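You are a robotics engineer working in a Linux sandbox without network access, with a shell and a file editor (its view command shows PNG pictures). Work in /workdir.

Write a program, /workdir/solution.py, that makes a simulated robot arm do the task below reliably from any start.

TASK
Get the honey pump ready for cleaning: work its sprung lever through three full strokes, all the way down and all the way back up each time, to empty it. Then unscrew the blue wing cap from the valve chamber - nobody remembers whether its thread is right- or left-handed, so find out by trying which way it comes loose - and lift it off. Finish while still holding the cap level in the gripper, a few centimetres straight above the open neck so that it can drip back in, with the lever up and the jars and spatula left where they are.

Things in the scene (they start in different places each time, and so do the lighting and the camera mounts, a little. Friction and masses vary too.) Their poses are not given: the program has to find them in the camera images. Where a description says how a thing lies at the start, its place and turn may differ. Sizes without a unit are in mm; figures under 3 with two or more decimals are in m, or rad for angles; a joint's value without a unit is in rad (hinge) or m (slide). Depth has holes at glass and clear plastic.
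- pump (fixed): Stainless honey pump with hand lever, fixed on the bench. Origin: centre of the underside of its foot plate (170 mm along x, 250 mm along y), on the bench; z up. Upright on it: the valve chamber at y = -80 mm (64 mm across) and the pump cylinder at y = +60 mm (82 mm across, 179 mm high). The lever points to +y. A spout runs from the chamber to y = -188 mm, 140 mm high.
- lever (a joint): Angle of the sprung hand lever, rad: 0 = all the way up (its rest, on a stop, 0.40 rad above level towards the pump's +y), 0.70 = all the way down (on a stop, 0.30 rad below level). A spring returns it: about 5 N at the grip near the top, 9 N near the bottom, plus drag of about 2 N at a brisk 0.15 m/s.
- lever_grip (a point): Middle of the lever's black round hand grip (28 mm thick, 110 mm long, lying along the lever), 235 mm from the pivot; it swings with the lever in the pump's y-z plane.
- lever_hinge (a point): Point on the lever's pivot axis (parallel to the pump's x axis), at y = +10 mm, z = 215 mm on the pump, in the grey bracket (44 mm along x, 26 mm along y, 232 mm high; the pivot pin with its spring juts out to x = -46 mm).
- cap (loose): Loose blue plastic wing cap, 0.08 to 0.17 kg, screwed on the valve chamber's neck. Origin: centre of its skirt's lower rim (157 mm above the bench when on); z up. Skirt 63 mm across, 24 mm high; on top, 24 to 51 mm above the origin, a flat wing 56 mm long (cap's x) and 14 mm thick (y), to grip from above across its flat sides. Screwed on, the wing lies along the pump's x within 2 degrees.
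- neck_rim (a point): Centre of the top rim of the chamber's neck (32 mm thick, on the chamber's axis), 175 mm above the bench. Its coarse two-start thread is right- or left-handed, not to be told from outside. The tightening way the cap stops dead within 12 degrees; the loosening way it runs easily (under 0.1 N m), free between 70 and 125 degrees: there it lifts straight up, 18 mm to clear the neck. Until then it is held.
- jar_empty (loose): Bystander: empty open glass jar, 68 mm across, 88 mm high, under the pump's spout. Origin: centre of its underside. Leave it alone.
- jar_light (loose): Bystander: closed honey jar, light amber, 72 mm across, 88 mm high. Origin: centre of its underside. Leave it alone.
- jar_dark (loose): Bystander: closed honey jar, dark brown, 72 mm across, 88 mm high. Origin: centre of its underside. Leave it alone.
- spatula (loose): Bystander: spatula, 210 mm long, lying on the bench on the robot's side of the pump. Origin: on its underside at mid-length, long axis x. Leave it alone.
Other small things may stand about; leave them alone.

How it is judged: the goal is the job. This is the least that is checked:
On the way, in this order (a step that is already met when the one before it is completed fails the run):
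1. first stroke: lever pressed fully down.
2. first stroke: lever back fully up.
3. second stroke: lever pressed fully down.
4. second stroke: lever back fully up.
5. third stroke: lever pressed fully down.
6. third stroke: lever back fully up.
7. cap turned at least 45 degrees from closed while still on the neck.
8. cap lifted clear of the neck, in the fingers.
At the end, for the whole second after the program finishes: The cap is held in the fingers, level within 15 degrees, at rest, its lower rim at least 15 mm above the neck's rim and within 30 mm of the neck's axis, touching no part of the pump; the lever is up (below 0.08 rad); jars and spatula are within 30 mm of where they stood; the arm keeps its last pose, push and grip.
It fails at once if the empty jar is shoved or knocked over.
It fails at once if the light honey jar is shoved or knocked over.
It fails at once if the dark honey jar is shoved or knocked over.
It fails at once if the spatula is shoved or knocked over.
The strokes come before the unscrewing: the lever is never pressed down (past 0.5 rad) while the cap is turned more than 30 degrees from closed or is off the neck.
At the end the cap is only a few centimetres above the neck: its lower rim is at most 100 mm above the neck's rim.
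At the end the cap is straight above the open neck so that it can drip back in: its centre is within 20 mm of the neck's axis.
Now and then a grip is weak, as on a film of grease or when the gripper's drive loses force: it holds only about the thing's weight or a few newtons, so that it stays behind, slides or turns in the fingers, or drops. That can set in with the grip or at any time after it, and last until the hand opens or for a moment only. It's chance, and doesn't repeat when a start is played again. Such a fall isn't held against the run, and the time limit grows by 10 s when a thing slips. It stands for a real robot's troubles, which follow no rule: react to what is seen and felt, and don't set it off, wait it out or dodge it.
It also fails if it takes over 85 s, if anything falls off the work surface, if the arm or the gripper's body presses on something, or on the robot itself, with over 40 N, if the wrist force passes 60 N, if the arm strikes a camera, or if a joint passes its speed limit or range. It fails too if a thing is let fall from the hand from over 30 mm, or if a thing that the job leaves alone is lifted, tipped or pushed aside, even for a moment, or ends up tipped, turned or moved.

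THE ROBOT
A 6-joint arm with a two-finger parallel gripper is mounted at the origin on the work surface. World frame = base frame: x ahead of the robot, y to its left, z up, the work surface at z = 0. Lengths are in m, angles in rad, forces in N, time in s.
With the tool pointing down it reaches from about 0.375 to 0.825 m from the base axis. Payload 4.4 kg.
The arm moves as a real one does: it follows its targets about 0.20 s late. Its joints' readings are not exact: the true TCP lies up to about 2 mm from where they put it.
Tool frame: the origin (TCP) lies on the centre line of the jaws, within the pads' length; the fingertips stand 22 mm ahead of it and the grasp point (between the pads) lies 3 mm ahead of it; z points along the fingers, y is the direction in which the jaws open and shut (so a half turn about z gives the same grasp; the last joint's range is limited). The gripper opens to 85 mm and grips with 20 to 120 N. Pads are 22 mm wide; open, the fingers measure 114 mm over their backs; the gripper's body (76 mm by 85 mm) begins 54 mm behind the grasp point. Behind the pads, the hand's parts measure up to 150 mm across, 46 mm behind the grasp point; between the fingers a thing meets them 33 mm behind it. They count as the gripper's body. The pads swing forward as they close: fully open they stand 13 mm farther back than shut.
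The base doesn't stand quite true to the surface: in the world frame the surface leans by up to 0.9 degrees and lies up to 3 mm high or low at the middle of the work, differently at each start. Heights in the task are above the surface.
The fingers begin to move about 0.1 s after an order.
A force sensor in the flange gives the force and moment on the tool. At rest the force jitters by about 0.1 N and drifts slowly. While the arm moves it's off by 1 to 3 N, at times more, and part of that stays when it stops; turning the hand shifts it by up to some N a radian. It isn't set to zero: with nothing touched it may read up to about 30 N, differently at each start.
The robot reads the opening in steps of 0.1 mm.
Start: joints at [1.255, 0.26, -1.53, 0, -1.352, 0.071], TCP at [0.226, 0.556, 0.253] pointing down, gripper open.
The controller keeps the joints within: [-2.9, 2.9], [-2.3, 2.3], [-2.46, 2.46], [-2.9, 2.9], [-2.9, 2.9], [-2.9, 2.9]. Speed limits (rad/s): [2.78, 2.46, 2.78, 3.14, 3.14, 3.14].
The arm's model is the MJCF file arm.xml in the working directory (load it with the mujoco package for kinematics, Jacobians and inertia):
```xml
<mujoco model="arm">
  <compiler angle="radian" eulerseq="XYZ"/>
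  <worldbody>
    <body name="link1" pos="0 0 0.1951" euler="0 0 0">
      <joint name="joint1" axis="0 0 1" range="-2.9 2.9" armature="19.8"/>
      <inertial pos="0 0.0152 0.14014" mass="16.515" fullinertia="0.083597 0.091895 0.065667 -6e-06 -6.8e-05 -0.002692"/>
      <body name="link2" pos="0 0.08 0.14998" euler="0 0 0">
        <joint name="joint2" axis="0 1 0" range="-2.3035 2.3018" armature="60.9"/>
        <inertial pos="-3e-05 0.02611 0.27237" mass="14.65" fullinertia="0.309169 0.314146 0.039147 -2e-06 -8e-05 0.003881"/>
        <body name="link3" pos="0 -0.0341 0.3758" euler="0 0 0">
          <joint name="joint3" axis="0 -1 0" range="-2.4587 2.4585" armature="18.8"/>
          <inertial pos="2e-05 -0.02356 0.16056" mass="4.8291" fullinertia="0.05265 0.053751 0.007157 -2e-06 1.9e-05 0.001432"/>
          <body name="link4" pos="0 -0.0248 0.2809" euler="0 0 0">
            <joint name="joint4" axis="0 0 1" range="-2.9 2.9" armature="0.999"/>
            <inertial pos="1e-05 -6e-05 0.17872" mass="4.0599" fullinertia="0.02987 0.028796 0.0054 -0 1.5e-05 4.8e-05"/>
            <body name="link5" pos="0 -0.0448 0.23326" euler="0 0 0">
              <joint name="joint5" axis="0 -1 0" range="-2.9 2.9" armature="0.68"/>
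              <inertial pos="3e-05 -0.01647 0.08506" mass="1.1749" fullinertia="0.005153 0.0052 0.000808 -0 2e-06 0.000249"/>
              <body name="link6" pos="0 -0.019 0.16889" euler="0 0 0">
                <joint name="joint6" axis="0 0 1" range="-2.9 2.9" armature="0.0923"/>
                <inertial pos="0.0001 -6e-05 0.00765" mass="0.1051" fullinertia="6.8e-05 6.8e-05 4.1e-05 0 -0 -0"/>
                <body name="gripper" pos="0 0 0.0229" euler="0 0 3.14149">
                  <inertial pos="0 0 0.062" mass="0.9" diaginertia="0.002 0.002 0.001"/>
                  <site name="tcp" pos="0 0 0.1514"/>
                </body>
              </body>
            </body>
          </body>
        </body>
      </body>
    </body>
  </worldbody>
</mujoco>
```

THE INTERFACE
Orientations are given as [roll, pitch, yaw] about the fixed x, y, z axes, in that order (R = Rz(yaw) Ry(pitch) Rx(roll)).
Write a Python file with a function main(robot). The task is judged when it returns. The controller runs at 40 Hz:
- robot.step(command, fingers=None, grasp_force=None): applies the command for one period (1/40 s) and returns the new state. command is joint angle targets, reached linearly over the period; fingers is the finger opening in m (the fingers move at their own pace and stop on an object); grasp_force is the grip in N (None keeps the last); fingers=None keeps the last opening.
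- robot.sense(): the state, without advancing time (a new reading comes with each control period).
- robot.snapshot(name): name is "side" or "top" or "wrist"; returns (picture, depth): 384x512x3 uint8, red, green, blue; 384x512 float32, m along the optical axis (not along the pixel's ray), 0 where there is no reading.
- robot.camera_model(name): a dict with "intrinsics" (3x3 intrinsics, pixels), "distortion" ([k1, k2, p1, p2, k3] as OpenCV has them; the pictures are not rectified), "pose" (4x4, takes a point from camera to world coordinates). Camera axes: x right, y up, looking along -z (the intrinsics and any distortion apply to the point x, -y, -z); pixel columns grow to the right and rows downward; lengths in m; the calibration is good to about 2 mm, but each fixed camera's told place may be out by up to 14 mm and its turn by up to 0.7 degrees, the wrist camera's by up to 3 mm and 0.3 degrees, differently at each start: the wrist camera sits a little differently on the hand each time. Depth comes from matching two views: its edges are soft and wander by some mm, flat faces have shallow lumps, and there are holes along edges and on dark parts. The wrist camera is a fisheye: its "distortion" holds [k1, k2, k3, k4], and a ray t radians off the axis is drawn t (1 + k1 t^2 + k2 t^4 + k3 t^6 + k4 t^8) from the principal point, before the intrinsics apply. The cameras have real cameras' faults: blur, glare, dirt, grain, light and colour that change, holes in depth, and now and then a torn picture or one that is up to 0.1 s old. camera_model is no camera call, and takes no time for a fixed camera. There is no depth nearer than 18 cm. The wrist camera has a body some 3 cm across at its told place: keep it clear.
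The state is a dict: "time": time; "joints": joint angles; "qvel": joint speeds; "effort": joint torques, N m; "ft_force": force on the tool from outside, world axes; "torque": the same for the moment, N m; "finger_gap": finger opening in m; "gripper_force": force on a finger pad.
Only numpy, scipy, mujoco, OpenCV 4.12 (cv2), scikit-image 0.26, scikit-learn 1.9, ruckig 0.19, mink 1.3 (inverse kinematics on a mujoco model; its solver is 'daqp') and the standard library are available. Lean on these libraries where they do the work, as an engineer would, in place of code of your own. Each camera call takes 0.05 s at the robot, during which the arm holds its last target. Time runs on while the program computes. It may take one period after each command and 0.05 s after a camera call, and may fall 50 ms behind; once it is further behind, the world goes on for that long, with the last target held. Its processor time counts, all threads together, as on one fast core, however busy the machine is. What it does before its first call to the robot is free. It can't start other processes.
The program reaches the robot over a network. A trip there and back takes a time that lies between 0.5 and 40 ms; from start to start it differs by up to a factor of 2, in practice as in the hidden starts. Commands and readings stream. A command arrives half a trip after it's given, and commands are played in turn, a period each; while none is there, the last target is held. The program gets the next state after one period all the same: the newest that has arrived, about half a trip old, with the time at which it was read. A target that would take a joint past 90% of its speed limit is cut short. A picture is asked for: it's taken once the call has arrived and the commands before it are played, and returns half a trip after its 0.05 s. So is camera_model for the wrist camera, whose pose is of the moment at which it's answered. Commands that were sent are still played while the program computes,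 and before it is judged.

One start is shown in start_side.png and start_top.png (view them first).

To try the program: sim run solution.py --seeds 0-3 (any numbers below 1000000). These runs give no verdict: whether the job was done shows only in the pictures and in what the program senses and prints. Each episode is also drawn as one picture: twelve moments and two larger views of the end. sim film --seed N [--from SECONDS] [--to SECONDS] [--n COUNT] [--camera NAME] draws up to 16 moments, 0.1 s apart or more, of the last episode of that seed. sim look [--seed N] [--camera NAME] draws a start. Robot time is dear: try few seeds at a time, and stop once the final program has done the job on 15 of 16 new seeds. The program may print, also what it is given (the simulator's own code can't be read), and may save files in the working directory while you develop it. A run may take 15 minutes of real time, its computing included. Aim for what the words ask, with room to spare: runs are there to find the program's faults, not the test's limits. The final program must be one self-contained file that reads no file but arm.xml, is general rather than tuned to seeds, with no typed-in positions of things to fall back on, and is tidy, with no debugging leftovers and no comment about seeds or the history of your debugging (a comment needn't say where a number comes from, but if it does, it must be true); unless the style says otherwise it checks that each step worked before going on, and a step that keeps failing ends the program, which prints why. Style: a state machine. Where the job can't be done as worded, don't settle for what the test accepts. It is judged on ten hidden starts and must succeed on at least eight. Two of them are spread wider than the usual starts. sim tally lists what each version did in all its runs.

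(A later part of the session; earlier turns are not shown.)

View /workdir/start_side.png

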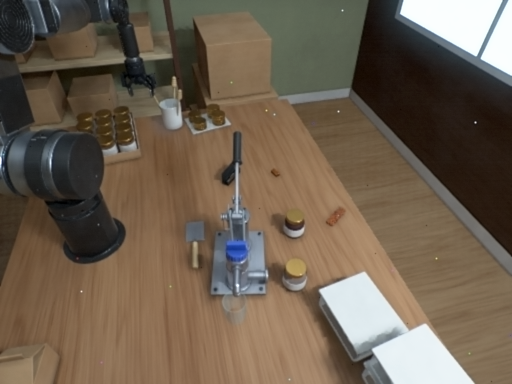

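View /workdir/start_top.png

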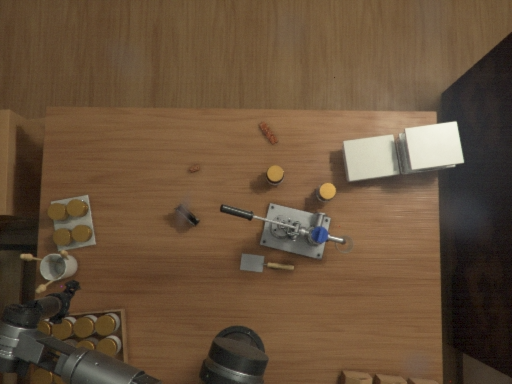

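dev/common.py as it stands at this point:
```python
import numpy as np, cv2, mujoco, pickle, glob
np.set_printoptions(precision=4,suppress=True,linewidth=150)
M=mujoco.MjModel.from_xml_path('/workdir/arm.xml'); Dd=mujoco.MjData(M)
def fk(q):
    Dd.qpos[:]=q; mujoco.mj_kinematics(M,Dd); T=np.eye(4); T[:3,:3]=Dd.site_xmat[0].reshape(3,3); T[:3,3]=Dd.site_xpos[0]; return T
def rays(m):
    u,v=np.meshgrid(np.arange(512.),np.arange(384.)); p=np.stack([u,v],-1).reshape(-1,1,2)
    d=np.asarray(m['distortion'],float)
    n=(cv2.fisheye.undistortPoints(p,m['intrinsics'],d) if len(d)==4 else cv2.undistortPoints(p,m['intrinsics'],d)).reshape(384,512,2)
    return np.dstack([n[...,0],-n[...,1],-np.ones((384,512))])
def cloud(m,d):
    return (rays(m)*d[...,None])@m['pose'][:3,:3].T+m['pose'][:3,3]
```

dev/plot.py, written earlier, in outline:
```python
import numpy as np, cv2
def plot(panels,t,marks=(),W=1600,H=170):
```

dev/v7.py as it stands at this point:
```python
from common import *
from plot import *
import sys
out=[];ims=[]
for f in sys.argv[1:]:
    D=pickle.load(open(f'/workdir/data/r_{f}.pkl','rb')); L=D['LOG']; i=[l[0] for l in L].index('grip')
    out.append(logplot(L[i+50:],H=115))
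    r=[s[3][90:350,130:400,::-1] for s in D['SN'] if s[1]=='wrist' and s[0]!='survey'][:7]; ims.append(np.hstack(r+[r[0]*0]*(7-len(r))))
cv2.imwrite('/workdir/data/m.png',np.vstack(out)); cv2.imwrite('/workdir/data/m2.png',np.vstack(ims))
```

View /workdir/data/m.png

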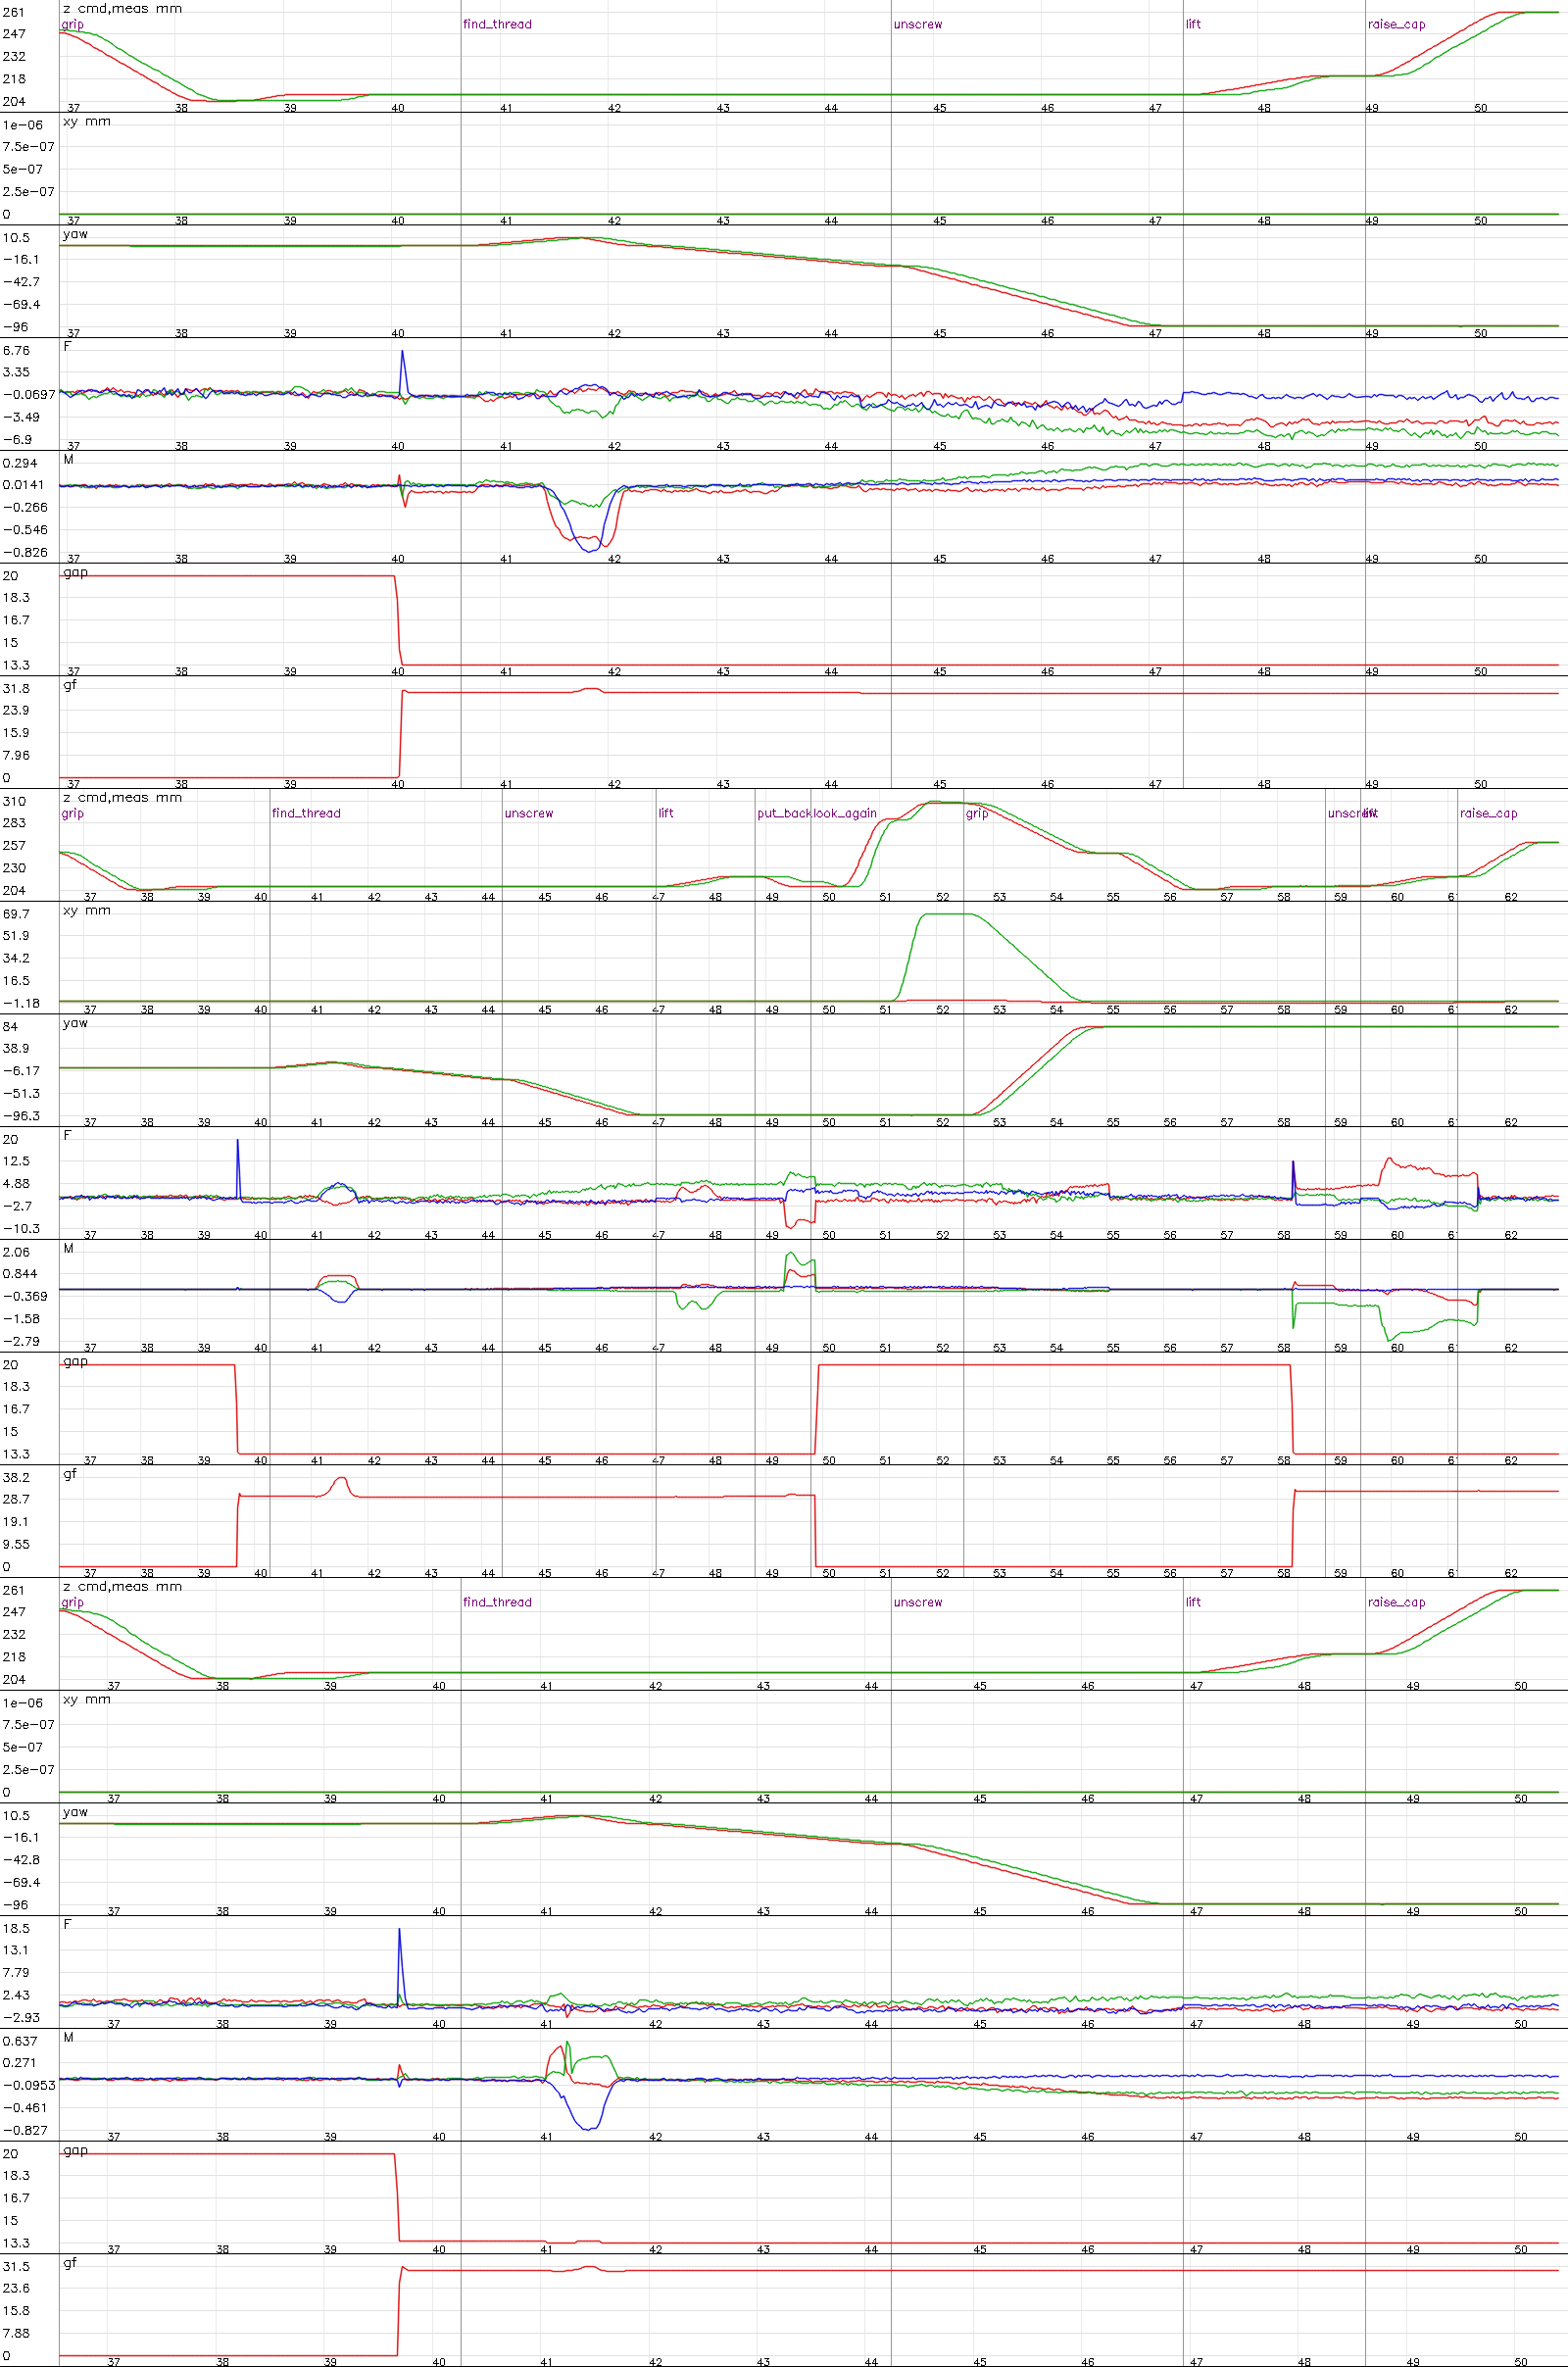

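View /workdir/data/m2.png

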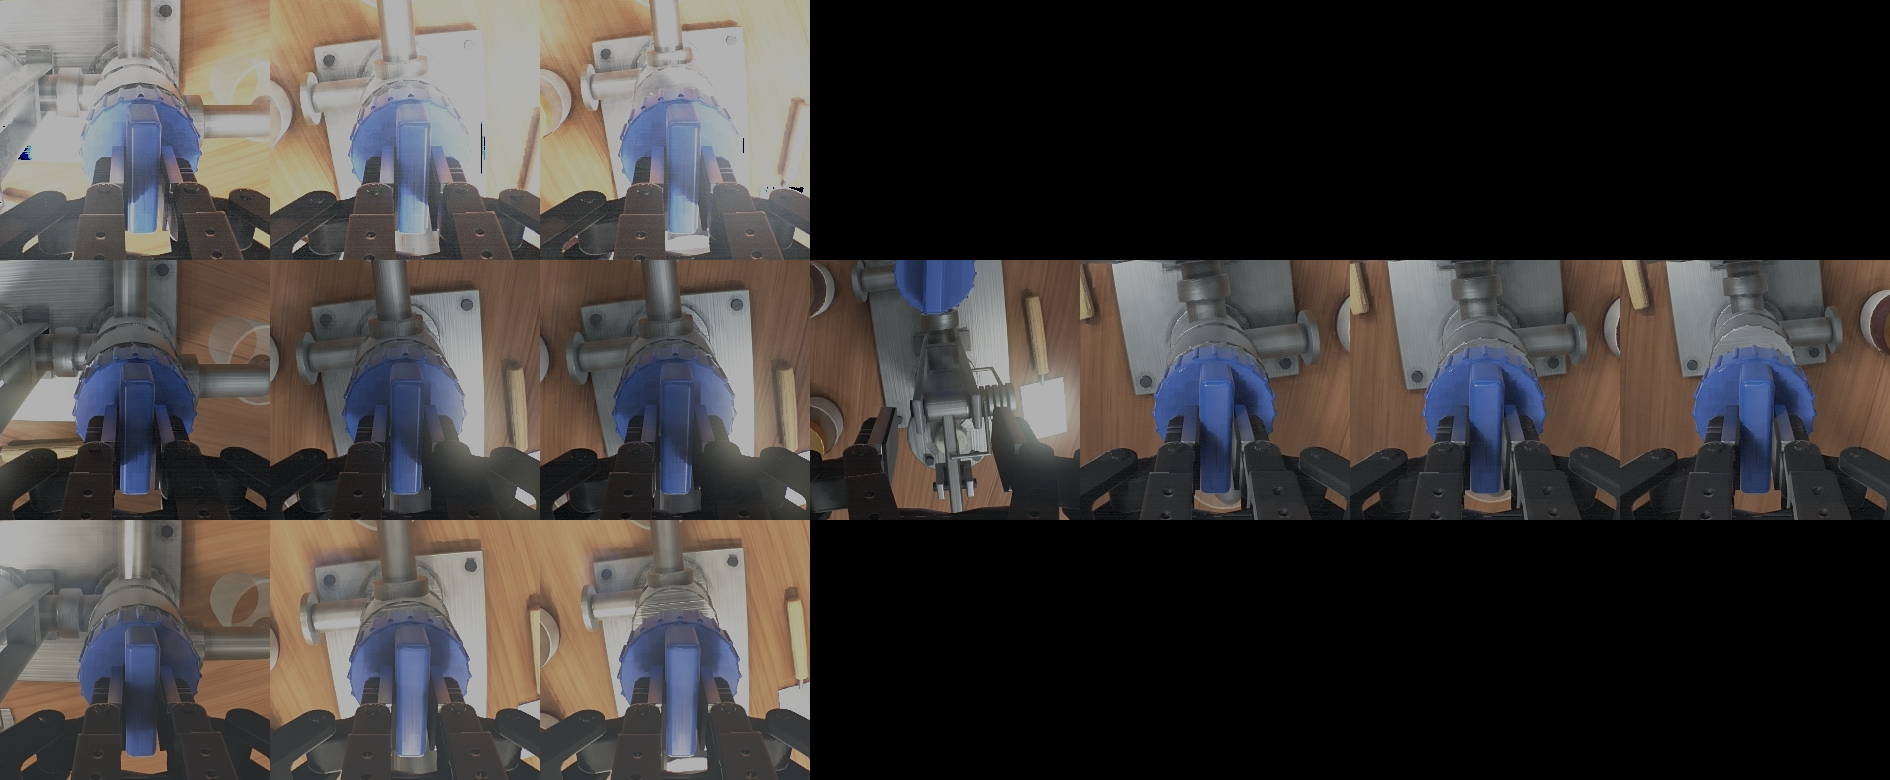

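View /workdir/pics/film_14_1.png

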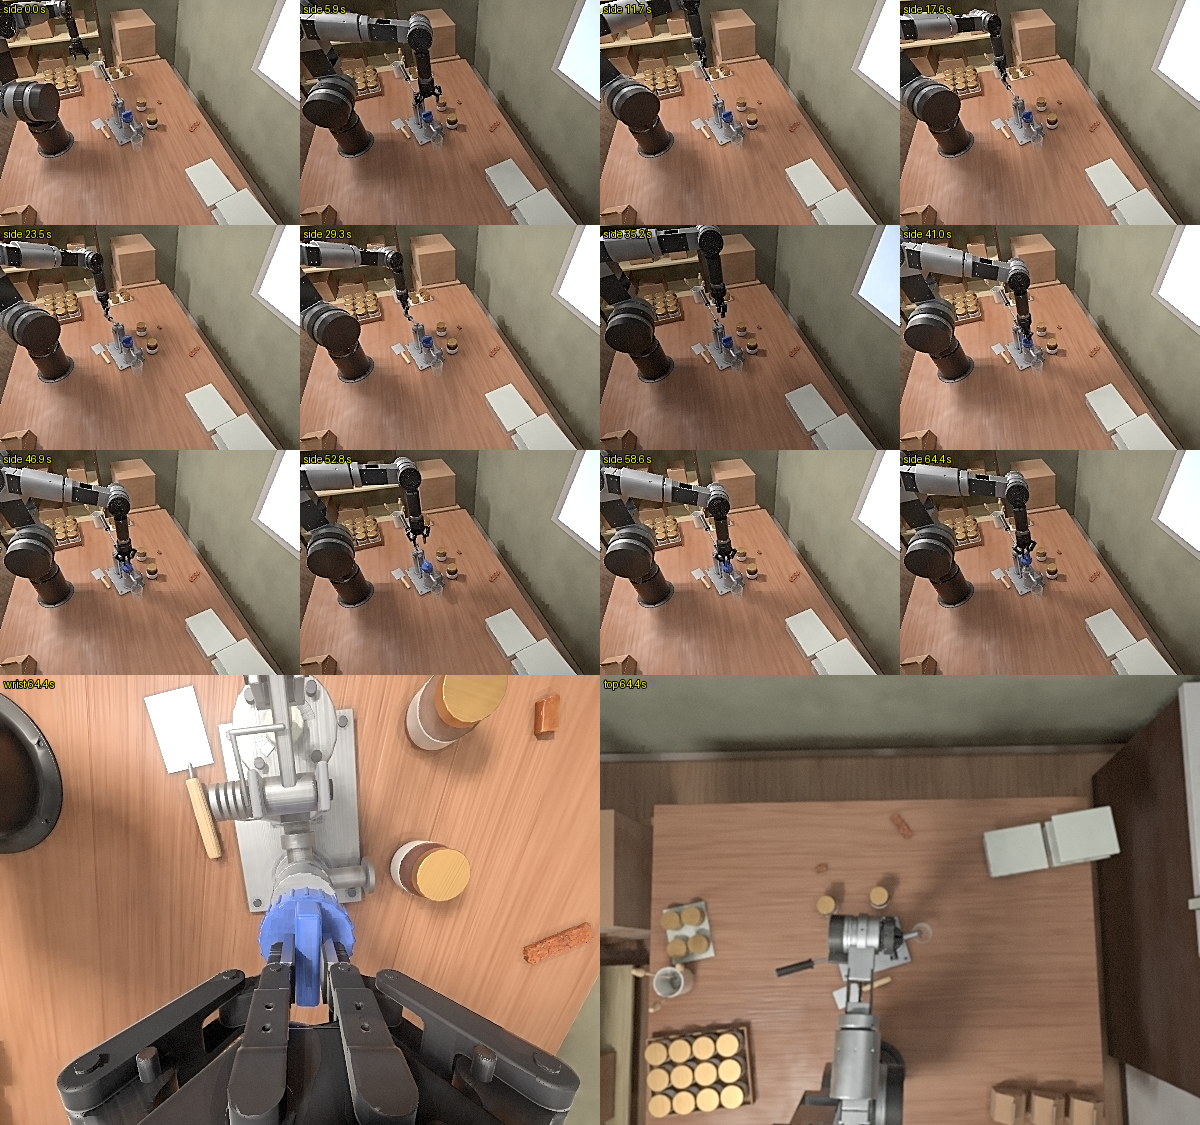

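```bash
cd /workdir; cat > dev/tail_slide.py <<'E'

Job.reach_lever=lambda self: (self.arm.move(down(*CAP_AXIS,.32,0.)),self.reach_cap)[1]
_lift=Job.lift; _raise=Job.raise_cap; _once=set()
def lift(self):
    arm=self.arm
    if 'l' not in _once:
        _once.add('l')
        def snap(t): _TAG[0]=t; arm.robot.snapshot('wrist'); arm.robot.snapshot('side')
        snap('s_ref'); arm.fingers=.0165; arm.hold(.4)
        for d in (4,8,12):
            arm.move(changed(arm.pose,Z,self.seat[Z]+d/1e3),speed=.03); arm.hold(.7 if d==4 else .4); snap('s_%.1f'%(1e3*(arm.measured()[Z]-self.seat[Z])))
        arm.move(changed(arm.pose,Z,self.seat[Z]-.003),speed=.03); arm.hold(.4); arm.move(changed(arm.pose,Z,self.seat[Z]),speed=.03); arm.hold(.6); arm.fingers=0.; arm.hold(.5)
        self.first_hold=self.see_hold()
    return _lift(self)
def raise_cap(self):
    r=_raise(self)
    if 'r' not in _once:
        _once.add('r'); arm=self.arm; _TAG[0]='drop'; arm.fingers=.017; arm.hold(.5); arm.fingers=0.; arm.hold(.4); arm.robot.snapshot('wrist')
        raise StepFailed('staged drop',self.put_back)
    return r
Job.lift=lift; Job.raise_cap=raise_cap
E
cat solution.py dev/tail.py dev/tail_slide.py > dev/staged.py; sim run dev/staged.py --seeds 3-6
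python - <<'E'
import pickle,numpy as np
for f in ['0.546_-0.029','0.429_0.007']:
    L=pickle.load(open(f'/workdir/data/r_{f}.pkl','rb'))['LOG']
    q=np.array([l[7] for l in L]); v=abs(np.diff(q,axis=0))*40/[2.78,2.46,2.78,3.14,3.14,3.14]; print(v.max(0).round(2),[L[i][1] for i in v.argmax(0)])
    print([(l[0],l[1]) for i,l in enumerate(L) if i==0 or l[0]!=L[i-1][0]])
E
```

```text
seed 3: ran (45.25 s, 0.13 s of it while the program computed)
  peaks (forces smoothed over 0.04 s; joint_speed as a share of its limit): {'wrist_N': 8.93, 'joint_speed': 0.8}
  printed:
    33.4 s, raise_cap: staged drop; trying again
    36.3 s, look_again: the cap is not on the neck; trying again
    38.8 s, look_again: the cap is not on the neck; trying again
    41.4 s, look_again: the cap is not on the neck; trying again
    Giving up in look_again: the cap is not on the neck
    log 0.457_-0.070 yaw 3 mount [ 0.0005  0.0005 -0.0001] stop 0.680
    {'reach_cap': 5, 'grip': 16, 'find_thread': 8, 'unscrew': 2, 's_ref': 2, 's_4.3': 2, 's_8.4': 2, 's_12.3': 11, 'lift': 9, 'raise_cap': 2, 'drop': 2, 'look_again': 3}
    [('grip', [58.0, 34.2]), ('s_ref', [57.6, 31.3]), ('s_4.3', [56.1, 32.4]), ('s_8.4', [54.5, 32.9]), ('s_12.3', [53.2, 34.1]), ('s_12.3', [58.1, 30.9]), ('lift', [58.0, 30.9]), ('raise_cap', [57.8, 30.9]), ('drop', [0.0, 0.0])]
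seed 4: ran (62.15 s, 0.16 s of it while the program computed)
  peaks (forces smoothed over 0.04 s; joint_speed as a share of its limit): {'wrist_N': 24.33, 'joint_speed': 0.72}
  printed:
    16.7 s, find_thread: the grip gave way while turning; trying again
    25.2 s, find_thread: the grip gave way while turning; trying again
    50.3 s, raise_cap: staged drop; trying again
    53.2 s, look_again: the cap is not on the neck; trying again
    55.7 s, look_again: the cap is not on the neck; trying again
    58.2 s, look_again: the cap is not on the neck; trying again
    Giving up in look_again: the cap is not on the neck
    log 0.572_-0.037 yaw -14 mount [ 0.0007  0.001  -0.0002] stop 0.680
    {'reach_cap': 13, 'grip': 22, 'find_thread': 23, 'look_again': 5, 'unscrew': 12, 's_ref': 5, 's_4.3': 5, 's_8.3': 5, 's_12.4': 27, 'lift': 27, 'raise_cap': 24, 'drop': 4}
    [('grip', [57.1, 31.3]), ('grip', [57.2, 30.9]), ('grip', [57.1, 31.3]), ('s_ref', [57.6, 33.7]), ('s_4.3', [55.9, 34.6]), ('s_8.3', [54.6, 35.1]), ('s_12.4', [53.2, 35.6]), ('s_12.4', [58.8, 32.3]), ('lift', [58.7, 32.3]), ('raise_cap', [58.8, 32.3]), ('drop', [42.0, 41.1])]
seed 5: ran (43.58 s, 0.18 s of it while the program computed)
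  peaks (forces smoothed over 0.04 s; joint_speed as a share of its limit): {'wrist_N': 7.89, 'joint_speed': 0.69}
  printed:
    31.7 s, raise_cap: staged drop; trying again
    34.6 s, look_again: the cap is not on the neck; trying again
    37.1 s, look_again: the cap is not on the neck; trying again
    39.6 s, look_again: the cap is not on the neck; trying again
    Giving up in look_again: the cap is not on the neck
    log 0.636_-0.069 yaw -7 mount [ 0.0025 -0.0006 -0.0001] stop 0.680
    {'reach_cap': 15, 'grip': 17, 'find_thread': 9, 'unscrew': 9, 's_ref': 9, 's_4.4': 3, 's_8.4': 3, 's_12.5': 5, 'lift': 4, 'raise_cap': 4, 'drop': 3, 'look_again': 4}
    [('grip', [56.9, 33.2]), ('s_ref', [56.9, 36.5]), ('s_4.4', [55.4, 36.9]), ('s_8.4', [54.2, 37.4]), ('s_12.5', [52.8, 37.9]), ('s_12.5', [57.5, 36.0]), ('lift', [57.5, 36.0]), ('raise_cap', [57.4, 36.0]), ('drop', [0.0, 0.0])]
seed 6: ran (51.49 s, 0.15 s of it while the program computed)
  peaks (forces smoothed over 0.04 s; joint_speed as a share of its limit): {'wrist_N': 5.1, 'joint_speed': 0.68}
  printed:
    16.4 s, find_thread: the grip gave way while turning; trying again
    39.6 s, raise_cap: staged drop; trying again
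    42.5 s, look_again: the cap is not on the neck; trying again
    45.0 s, look_again: the cap is not on the neck; trying again
    47.6 s, look_again: the cap is not on the neck; trying again
    Giving up in look_again: the cap is not on the neck
    log 0.654_-0.162 yaw -4 mount [ 0.0001 -0.0002 -0.0001] stop 0.680
    {'reach_cap': 12, 'grip': 20, 'find_thread': 5, 'look_again': 5, 'unscrew': 6, 's_ref': 5, 's_3.1': 4, 's_8.6': 5, 's_12.1': 5, 'lift': 5, 'raise_cap': 5, 'drop': 5}
    [('grip', [57.4, 30.4]), ('grip', [57.3, 30.4]), ('s_ref', [56.8, 32.3]), ('s_3.1', [55.7, 33.2]), ('s_8.6', [53.8, 34.6]), ('s_12.1', [52.6, 34.6]), ('s_12.1', [57.5, 31.3]), ('lift', [57.6, 31.8]), ('raise_cap', [57.7, 31.8]), ('drop', [0.0, 0.0])]
seed 3 drawn, picture: /workdir/pics/film_18_3.png
seed 4 drawn, picture: /workdir/pics/film_18_4.png
seed 5 drawn, picture: /workdir/pics/film_18_5.png
seed 6 drawn, picture: /workdir/pics/film_18_6.png
4 run
[0.32 0.17 0.22 0.   0.2  0.73] [1.9833, 11.025, 0.6833, 9.475, 0.6333, 4.2417]
[('survey', 0.1583), ('reach_lever', 9.025), ('press', 12.4), ('release', 17.05), ('press', 20.475), ('release', 23.975), ('press', 27.4), ('release', 30.9), ('reach_cap', 34.325), ('grip', 35.675), ('find_thread', 40.6417), ('unscrew', 44.6167), ('lift', 47.3167), ('raise_cap', 49.0)]
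[0.38 0.3  0.28 0.   0.2  0.91] [3.7333, 1.6333, 1.6083, 9.7417, 0.6333, 3.7333]
[('survey', 0.1583), ('reach_lever', 8.8167), ('press', 12.1917), ('release', 16.5417), ('press', 19.9417), ('release', 23.6167), ('press', 27.0167), ('release', 30.5667), ('reach_cap', 33.9667), ('grip', 35.3167), ('find_thread', 40.275), ('unscrew', 44.375), ('lift', 47.075), ('put_back', 48.8167), ('look_again', 49.7917), ('grip', 52.4833), ('unscrew', 58.85), ('lift', 59.475), ('raise_cap', 61.1667)]
```

```bash
cd /workdir; cat > dev/v8.py <<'E'
from common import *
from plot import *
import sys
rows=[];pl=[]
for f in sys.argv[1:]:
    D=pickle.load(open(f'/workdir/data/r_{f}.pkl','rb')); S=[s for s in D['SN'] if s[1]=='wrist']
    a=[s for s in S if s[0]=='drop'][-1]; b=S[-1]
    P=cloud(b[2],b[4]); h=cv2.applyColorMap(np.clip((P[...,2]-.0)/.25*255,0,255).astype(np.uint8),cv2.COLORMAP_TURBO); h[b[4]==0]=0
    rows.append(np.hstack([a[3][...,::-1],b[3][...,::-1],h]))
    L=[l for l in D['LOG'] if 14<l[1]<29]
    if f[:5] in('0.572','0.654'): pl.append(logplot(L,H=110))
cv2.imwrite('/workdir/data/m.png',np.vstack(rows))
if pl: cv2.imwrite('/workdir/data/m2.png',np.vstack(pl))
E
python dev/v8.py 0.457_-0.070 0.572_-0.037 0.636_-0.069 0.654_-0.162; sim film --seed 3 --from 32.3 --to 33.8 --n 16 --camera wrist
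```

View /workdir/data/m.png

View /workdir/data/m2.png

```text
picture: /workdir/pics/part_0_3.png
```

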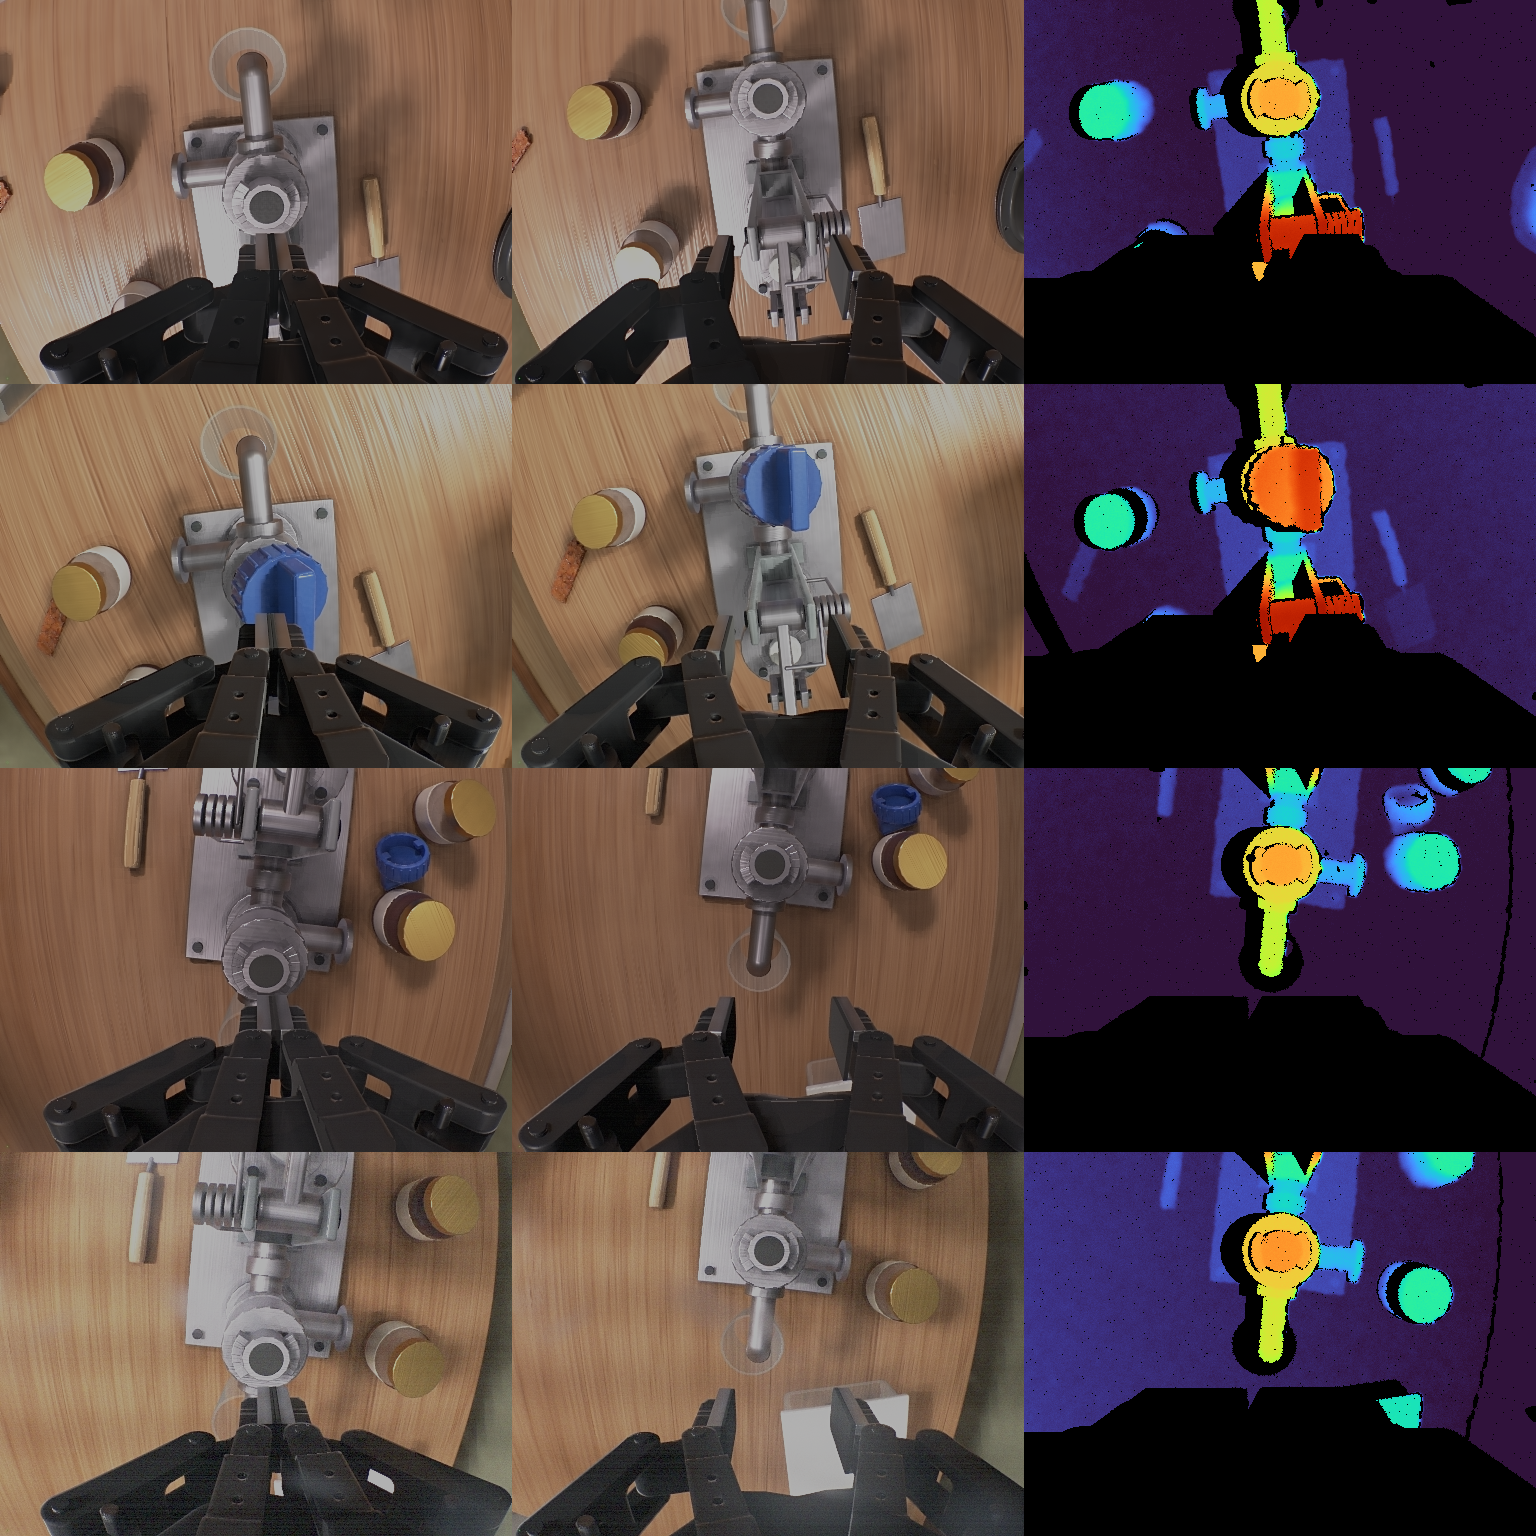

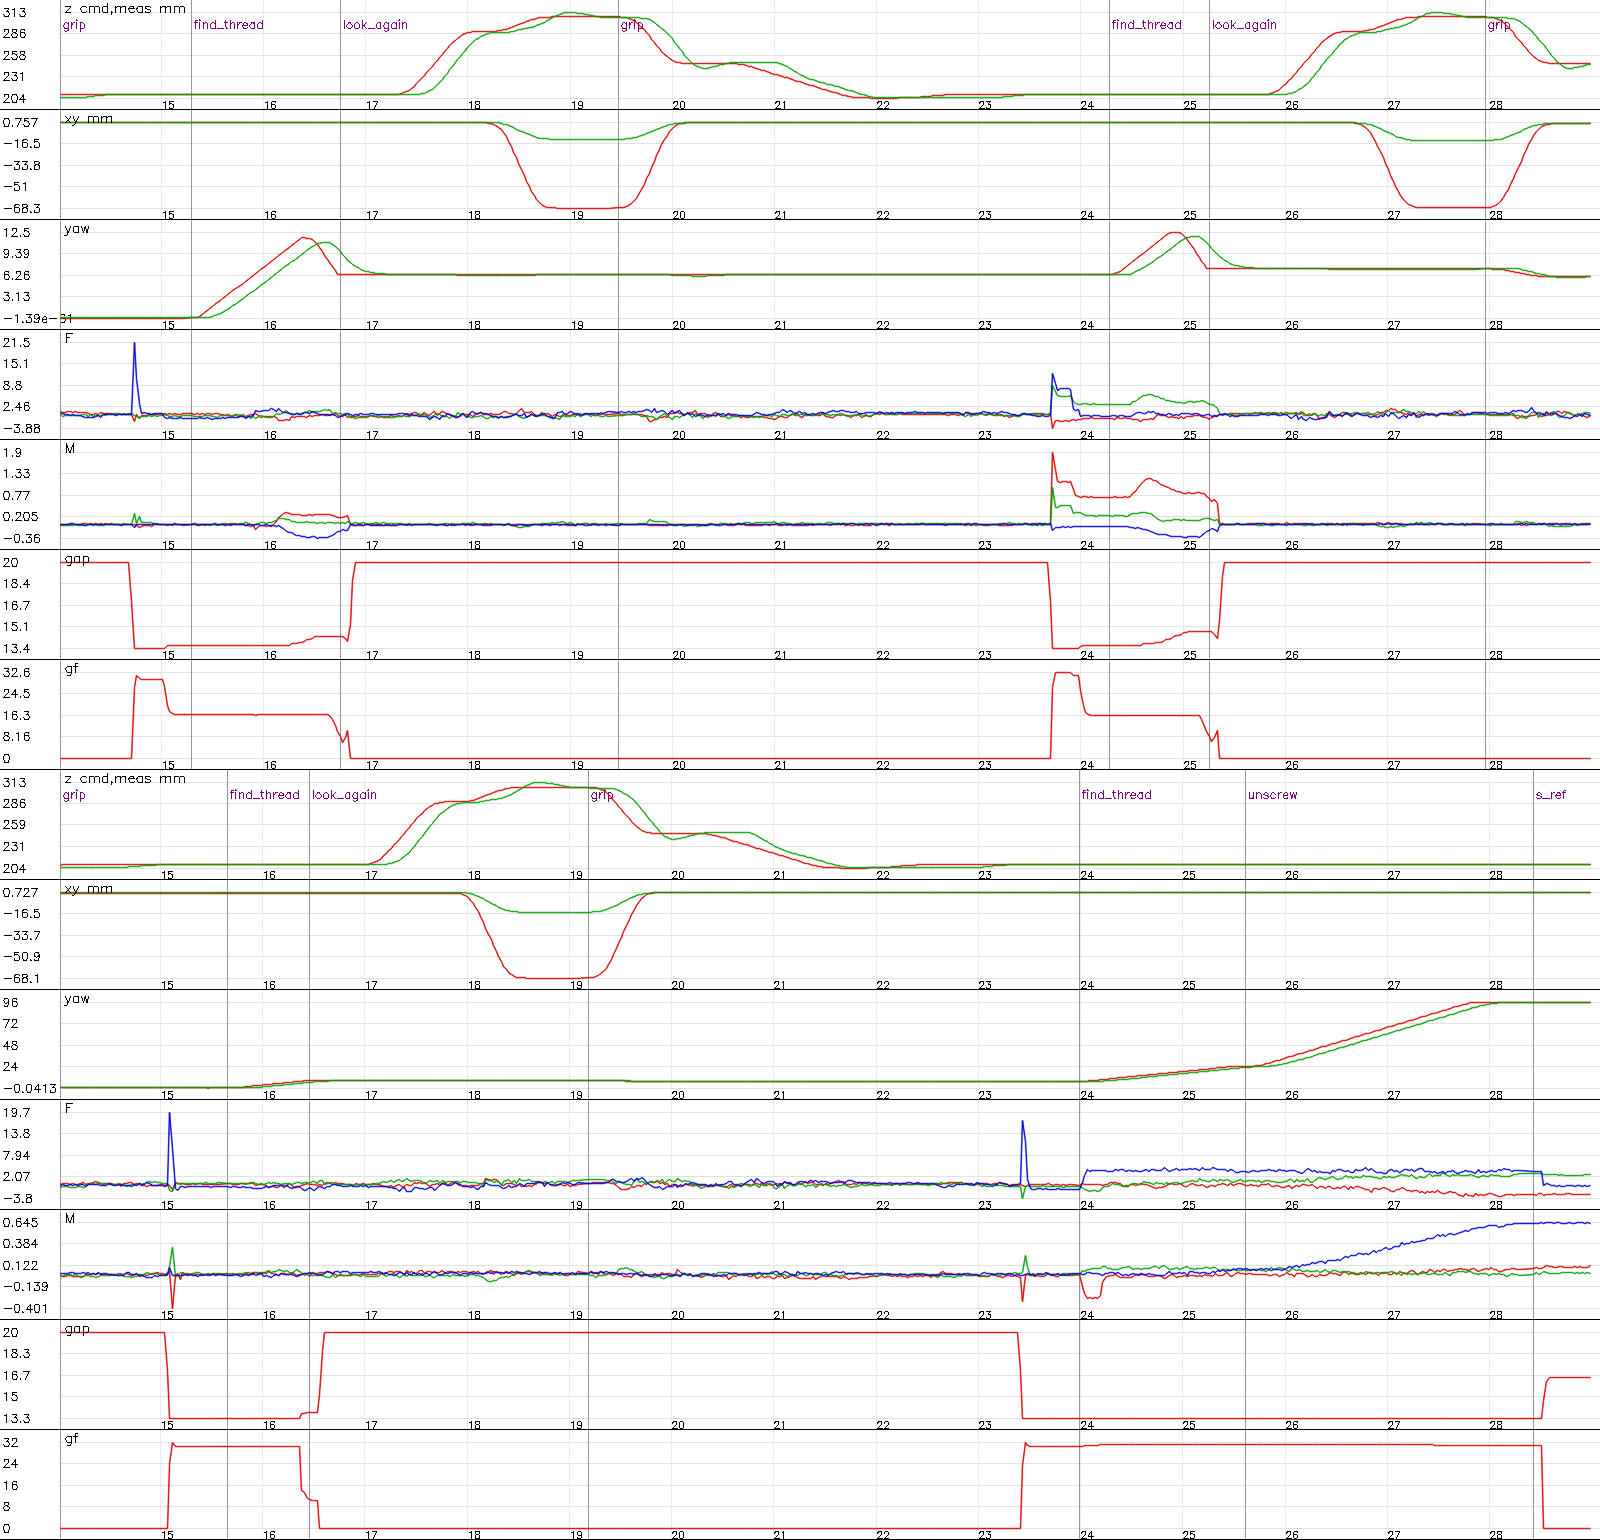

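View /workdir/pics/part_0_3.png

```bash
cd /workdir; python - <<'E'
import cv2,numpy as np
cv2.imwrite('data/m.png',np.vstack([cv2.imread(f'pics/film_18_{s}.png')[450:] for s in (3,6)]))
import pickle
for f in ['0.457_-0.070','0.572_-0.037','0.636_-0.069','0.654_-0.162']:
    L=pickle.load(open(f'/workdir/data/r_{f}.pkl','rb'))['LOG']
    g=[(l[0],l[1],round(l[6])) for l in L]; print(f,[x for i,x in enumerate(g) if i and abs(x[2]-g[i-1][2])>2])
    d=[l for l in L if l[0]=='drop'][0]; print(d[2],d[3])
E
```

View /workdir/data/m.png

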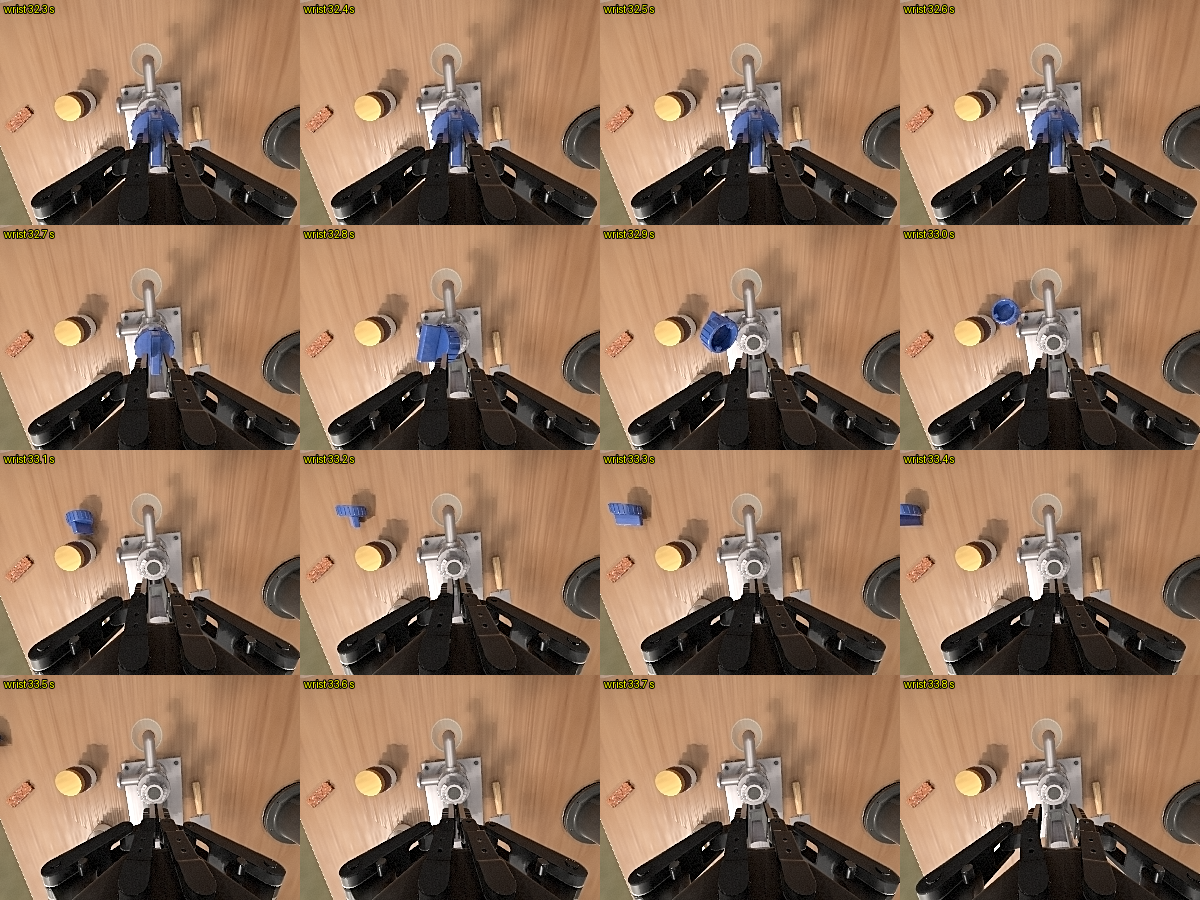

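```text
0.457_-0.070 [('grip', 14.8167, 24), ('grip', 14.8417, 32), ('s_ref', 22.3333, 0), ('s_12.3', 28.5333, 33), ('drop', 32.6333, 0)]
[ 2.63554949e-82 -8.00000000e-02  2.61000000e-01  3.14159265e+00
 -1.02951152e-84 -1.67551608e+00] [-9.25976772e-05 -7.97165124e-02  2.60812653e-01  3.14131207e+00
  2.32109808e-04 -1.67514413e+00]
0.572_-0.037 [('grip', 14.7333, 27), ('grip', 14.7583, 31), ('grip', 15.0333, 27), ('grip', 15.0583, 20), ('find_thread', 16.7, 12), ('look_again', 16.825, 11), ('look_again', 16.85, 0), ('grip', 23.725, 27), ('grip', 23.75, 33), ('grip', 24.0, 26), ('grip', 24.025, 20), ('grip', 24.05, 17), ('look_again', 25.3583, 0), ('grip', 32.2083, 26), ('grip', 32.2333, 33), ('s_ref', 39.1917, 0), ('s_12.4', 43.9167, 5), ('s_12.4', 45.4167, 36), ('drop', 49.5083, 0)]
[ 1.82959117e-019 -8.00000000e-002  2.61000000e-001  3.14159265e+000
 -1.94861886e-210 -1.67551608e+000] [-1.97735129e-04 -8.00467546e-02  2.60732388e-01  3.14115013e+00
 -1.33417208e-04 -1.67590369e+00]
0.636_-0.069 [('grip', 14.8417, 25), ('grip', 14.8667, 32), ('s_ref', 20.6083, 0), ('s_12.5', 26.825, 32), ('drop', 30.9083, 0)]
[ 1.31777474e-82 -8.00000000e-02  2.61000000e-01  3.14159265e+00
 -1.93033410e-84  1.67551608e+00] [-1.77781357e-04 -8.02775852e-02  2.60883923e-01  3.14191478e+00
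  3.28782376e-04  1.67551455e+00]
0.654_-0.162 [('grip', 15.0917, 24), ('grip', 15.1167, 32), ('find_thread', 16.3833, 14), ('look_again', 16.5583, 0), ('grip', 23.4333, 23), ('grip', 23.4583, 32), ('s_ref', 28.5333, 0), ('s_12.1', 34.75, 32), ('lift', 35.1917, 30), ('drop', 38.85, 0)]
[ 6.18334051e-020 -8.00000000e-002  2.61000000e-001  3.14159265e+000
  6.56933516e-146  1.67551608e+000] [-3.57862070e-04 -8.06497866e-02  2.60838928e-01  3.14185671e+00
 -1.83361858e-04  1.67456799e+00]
```

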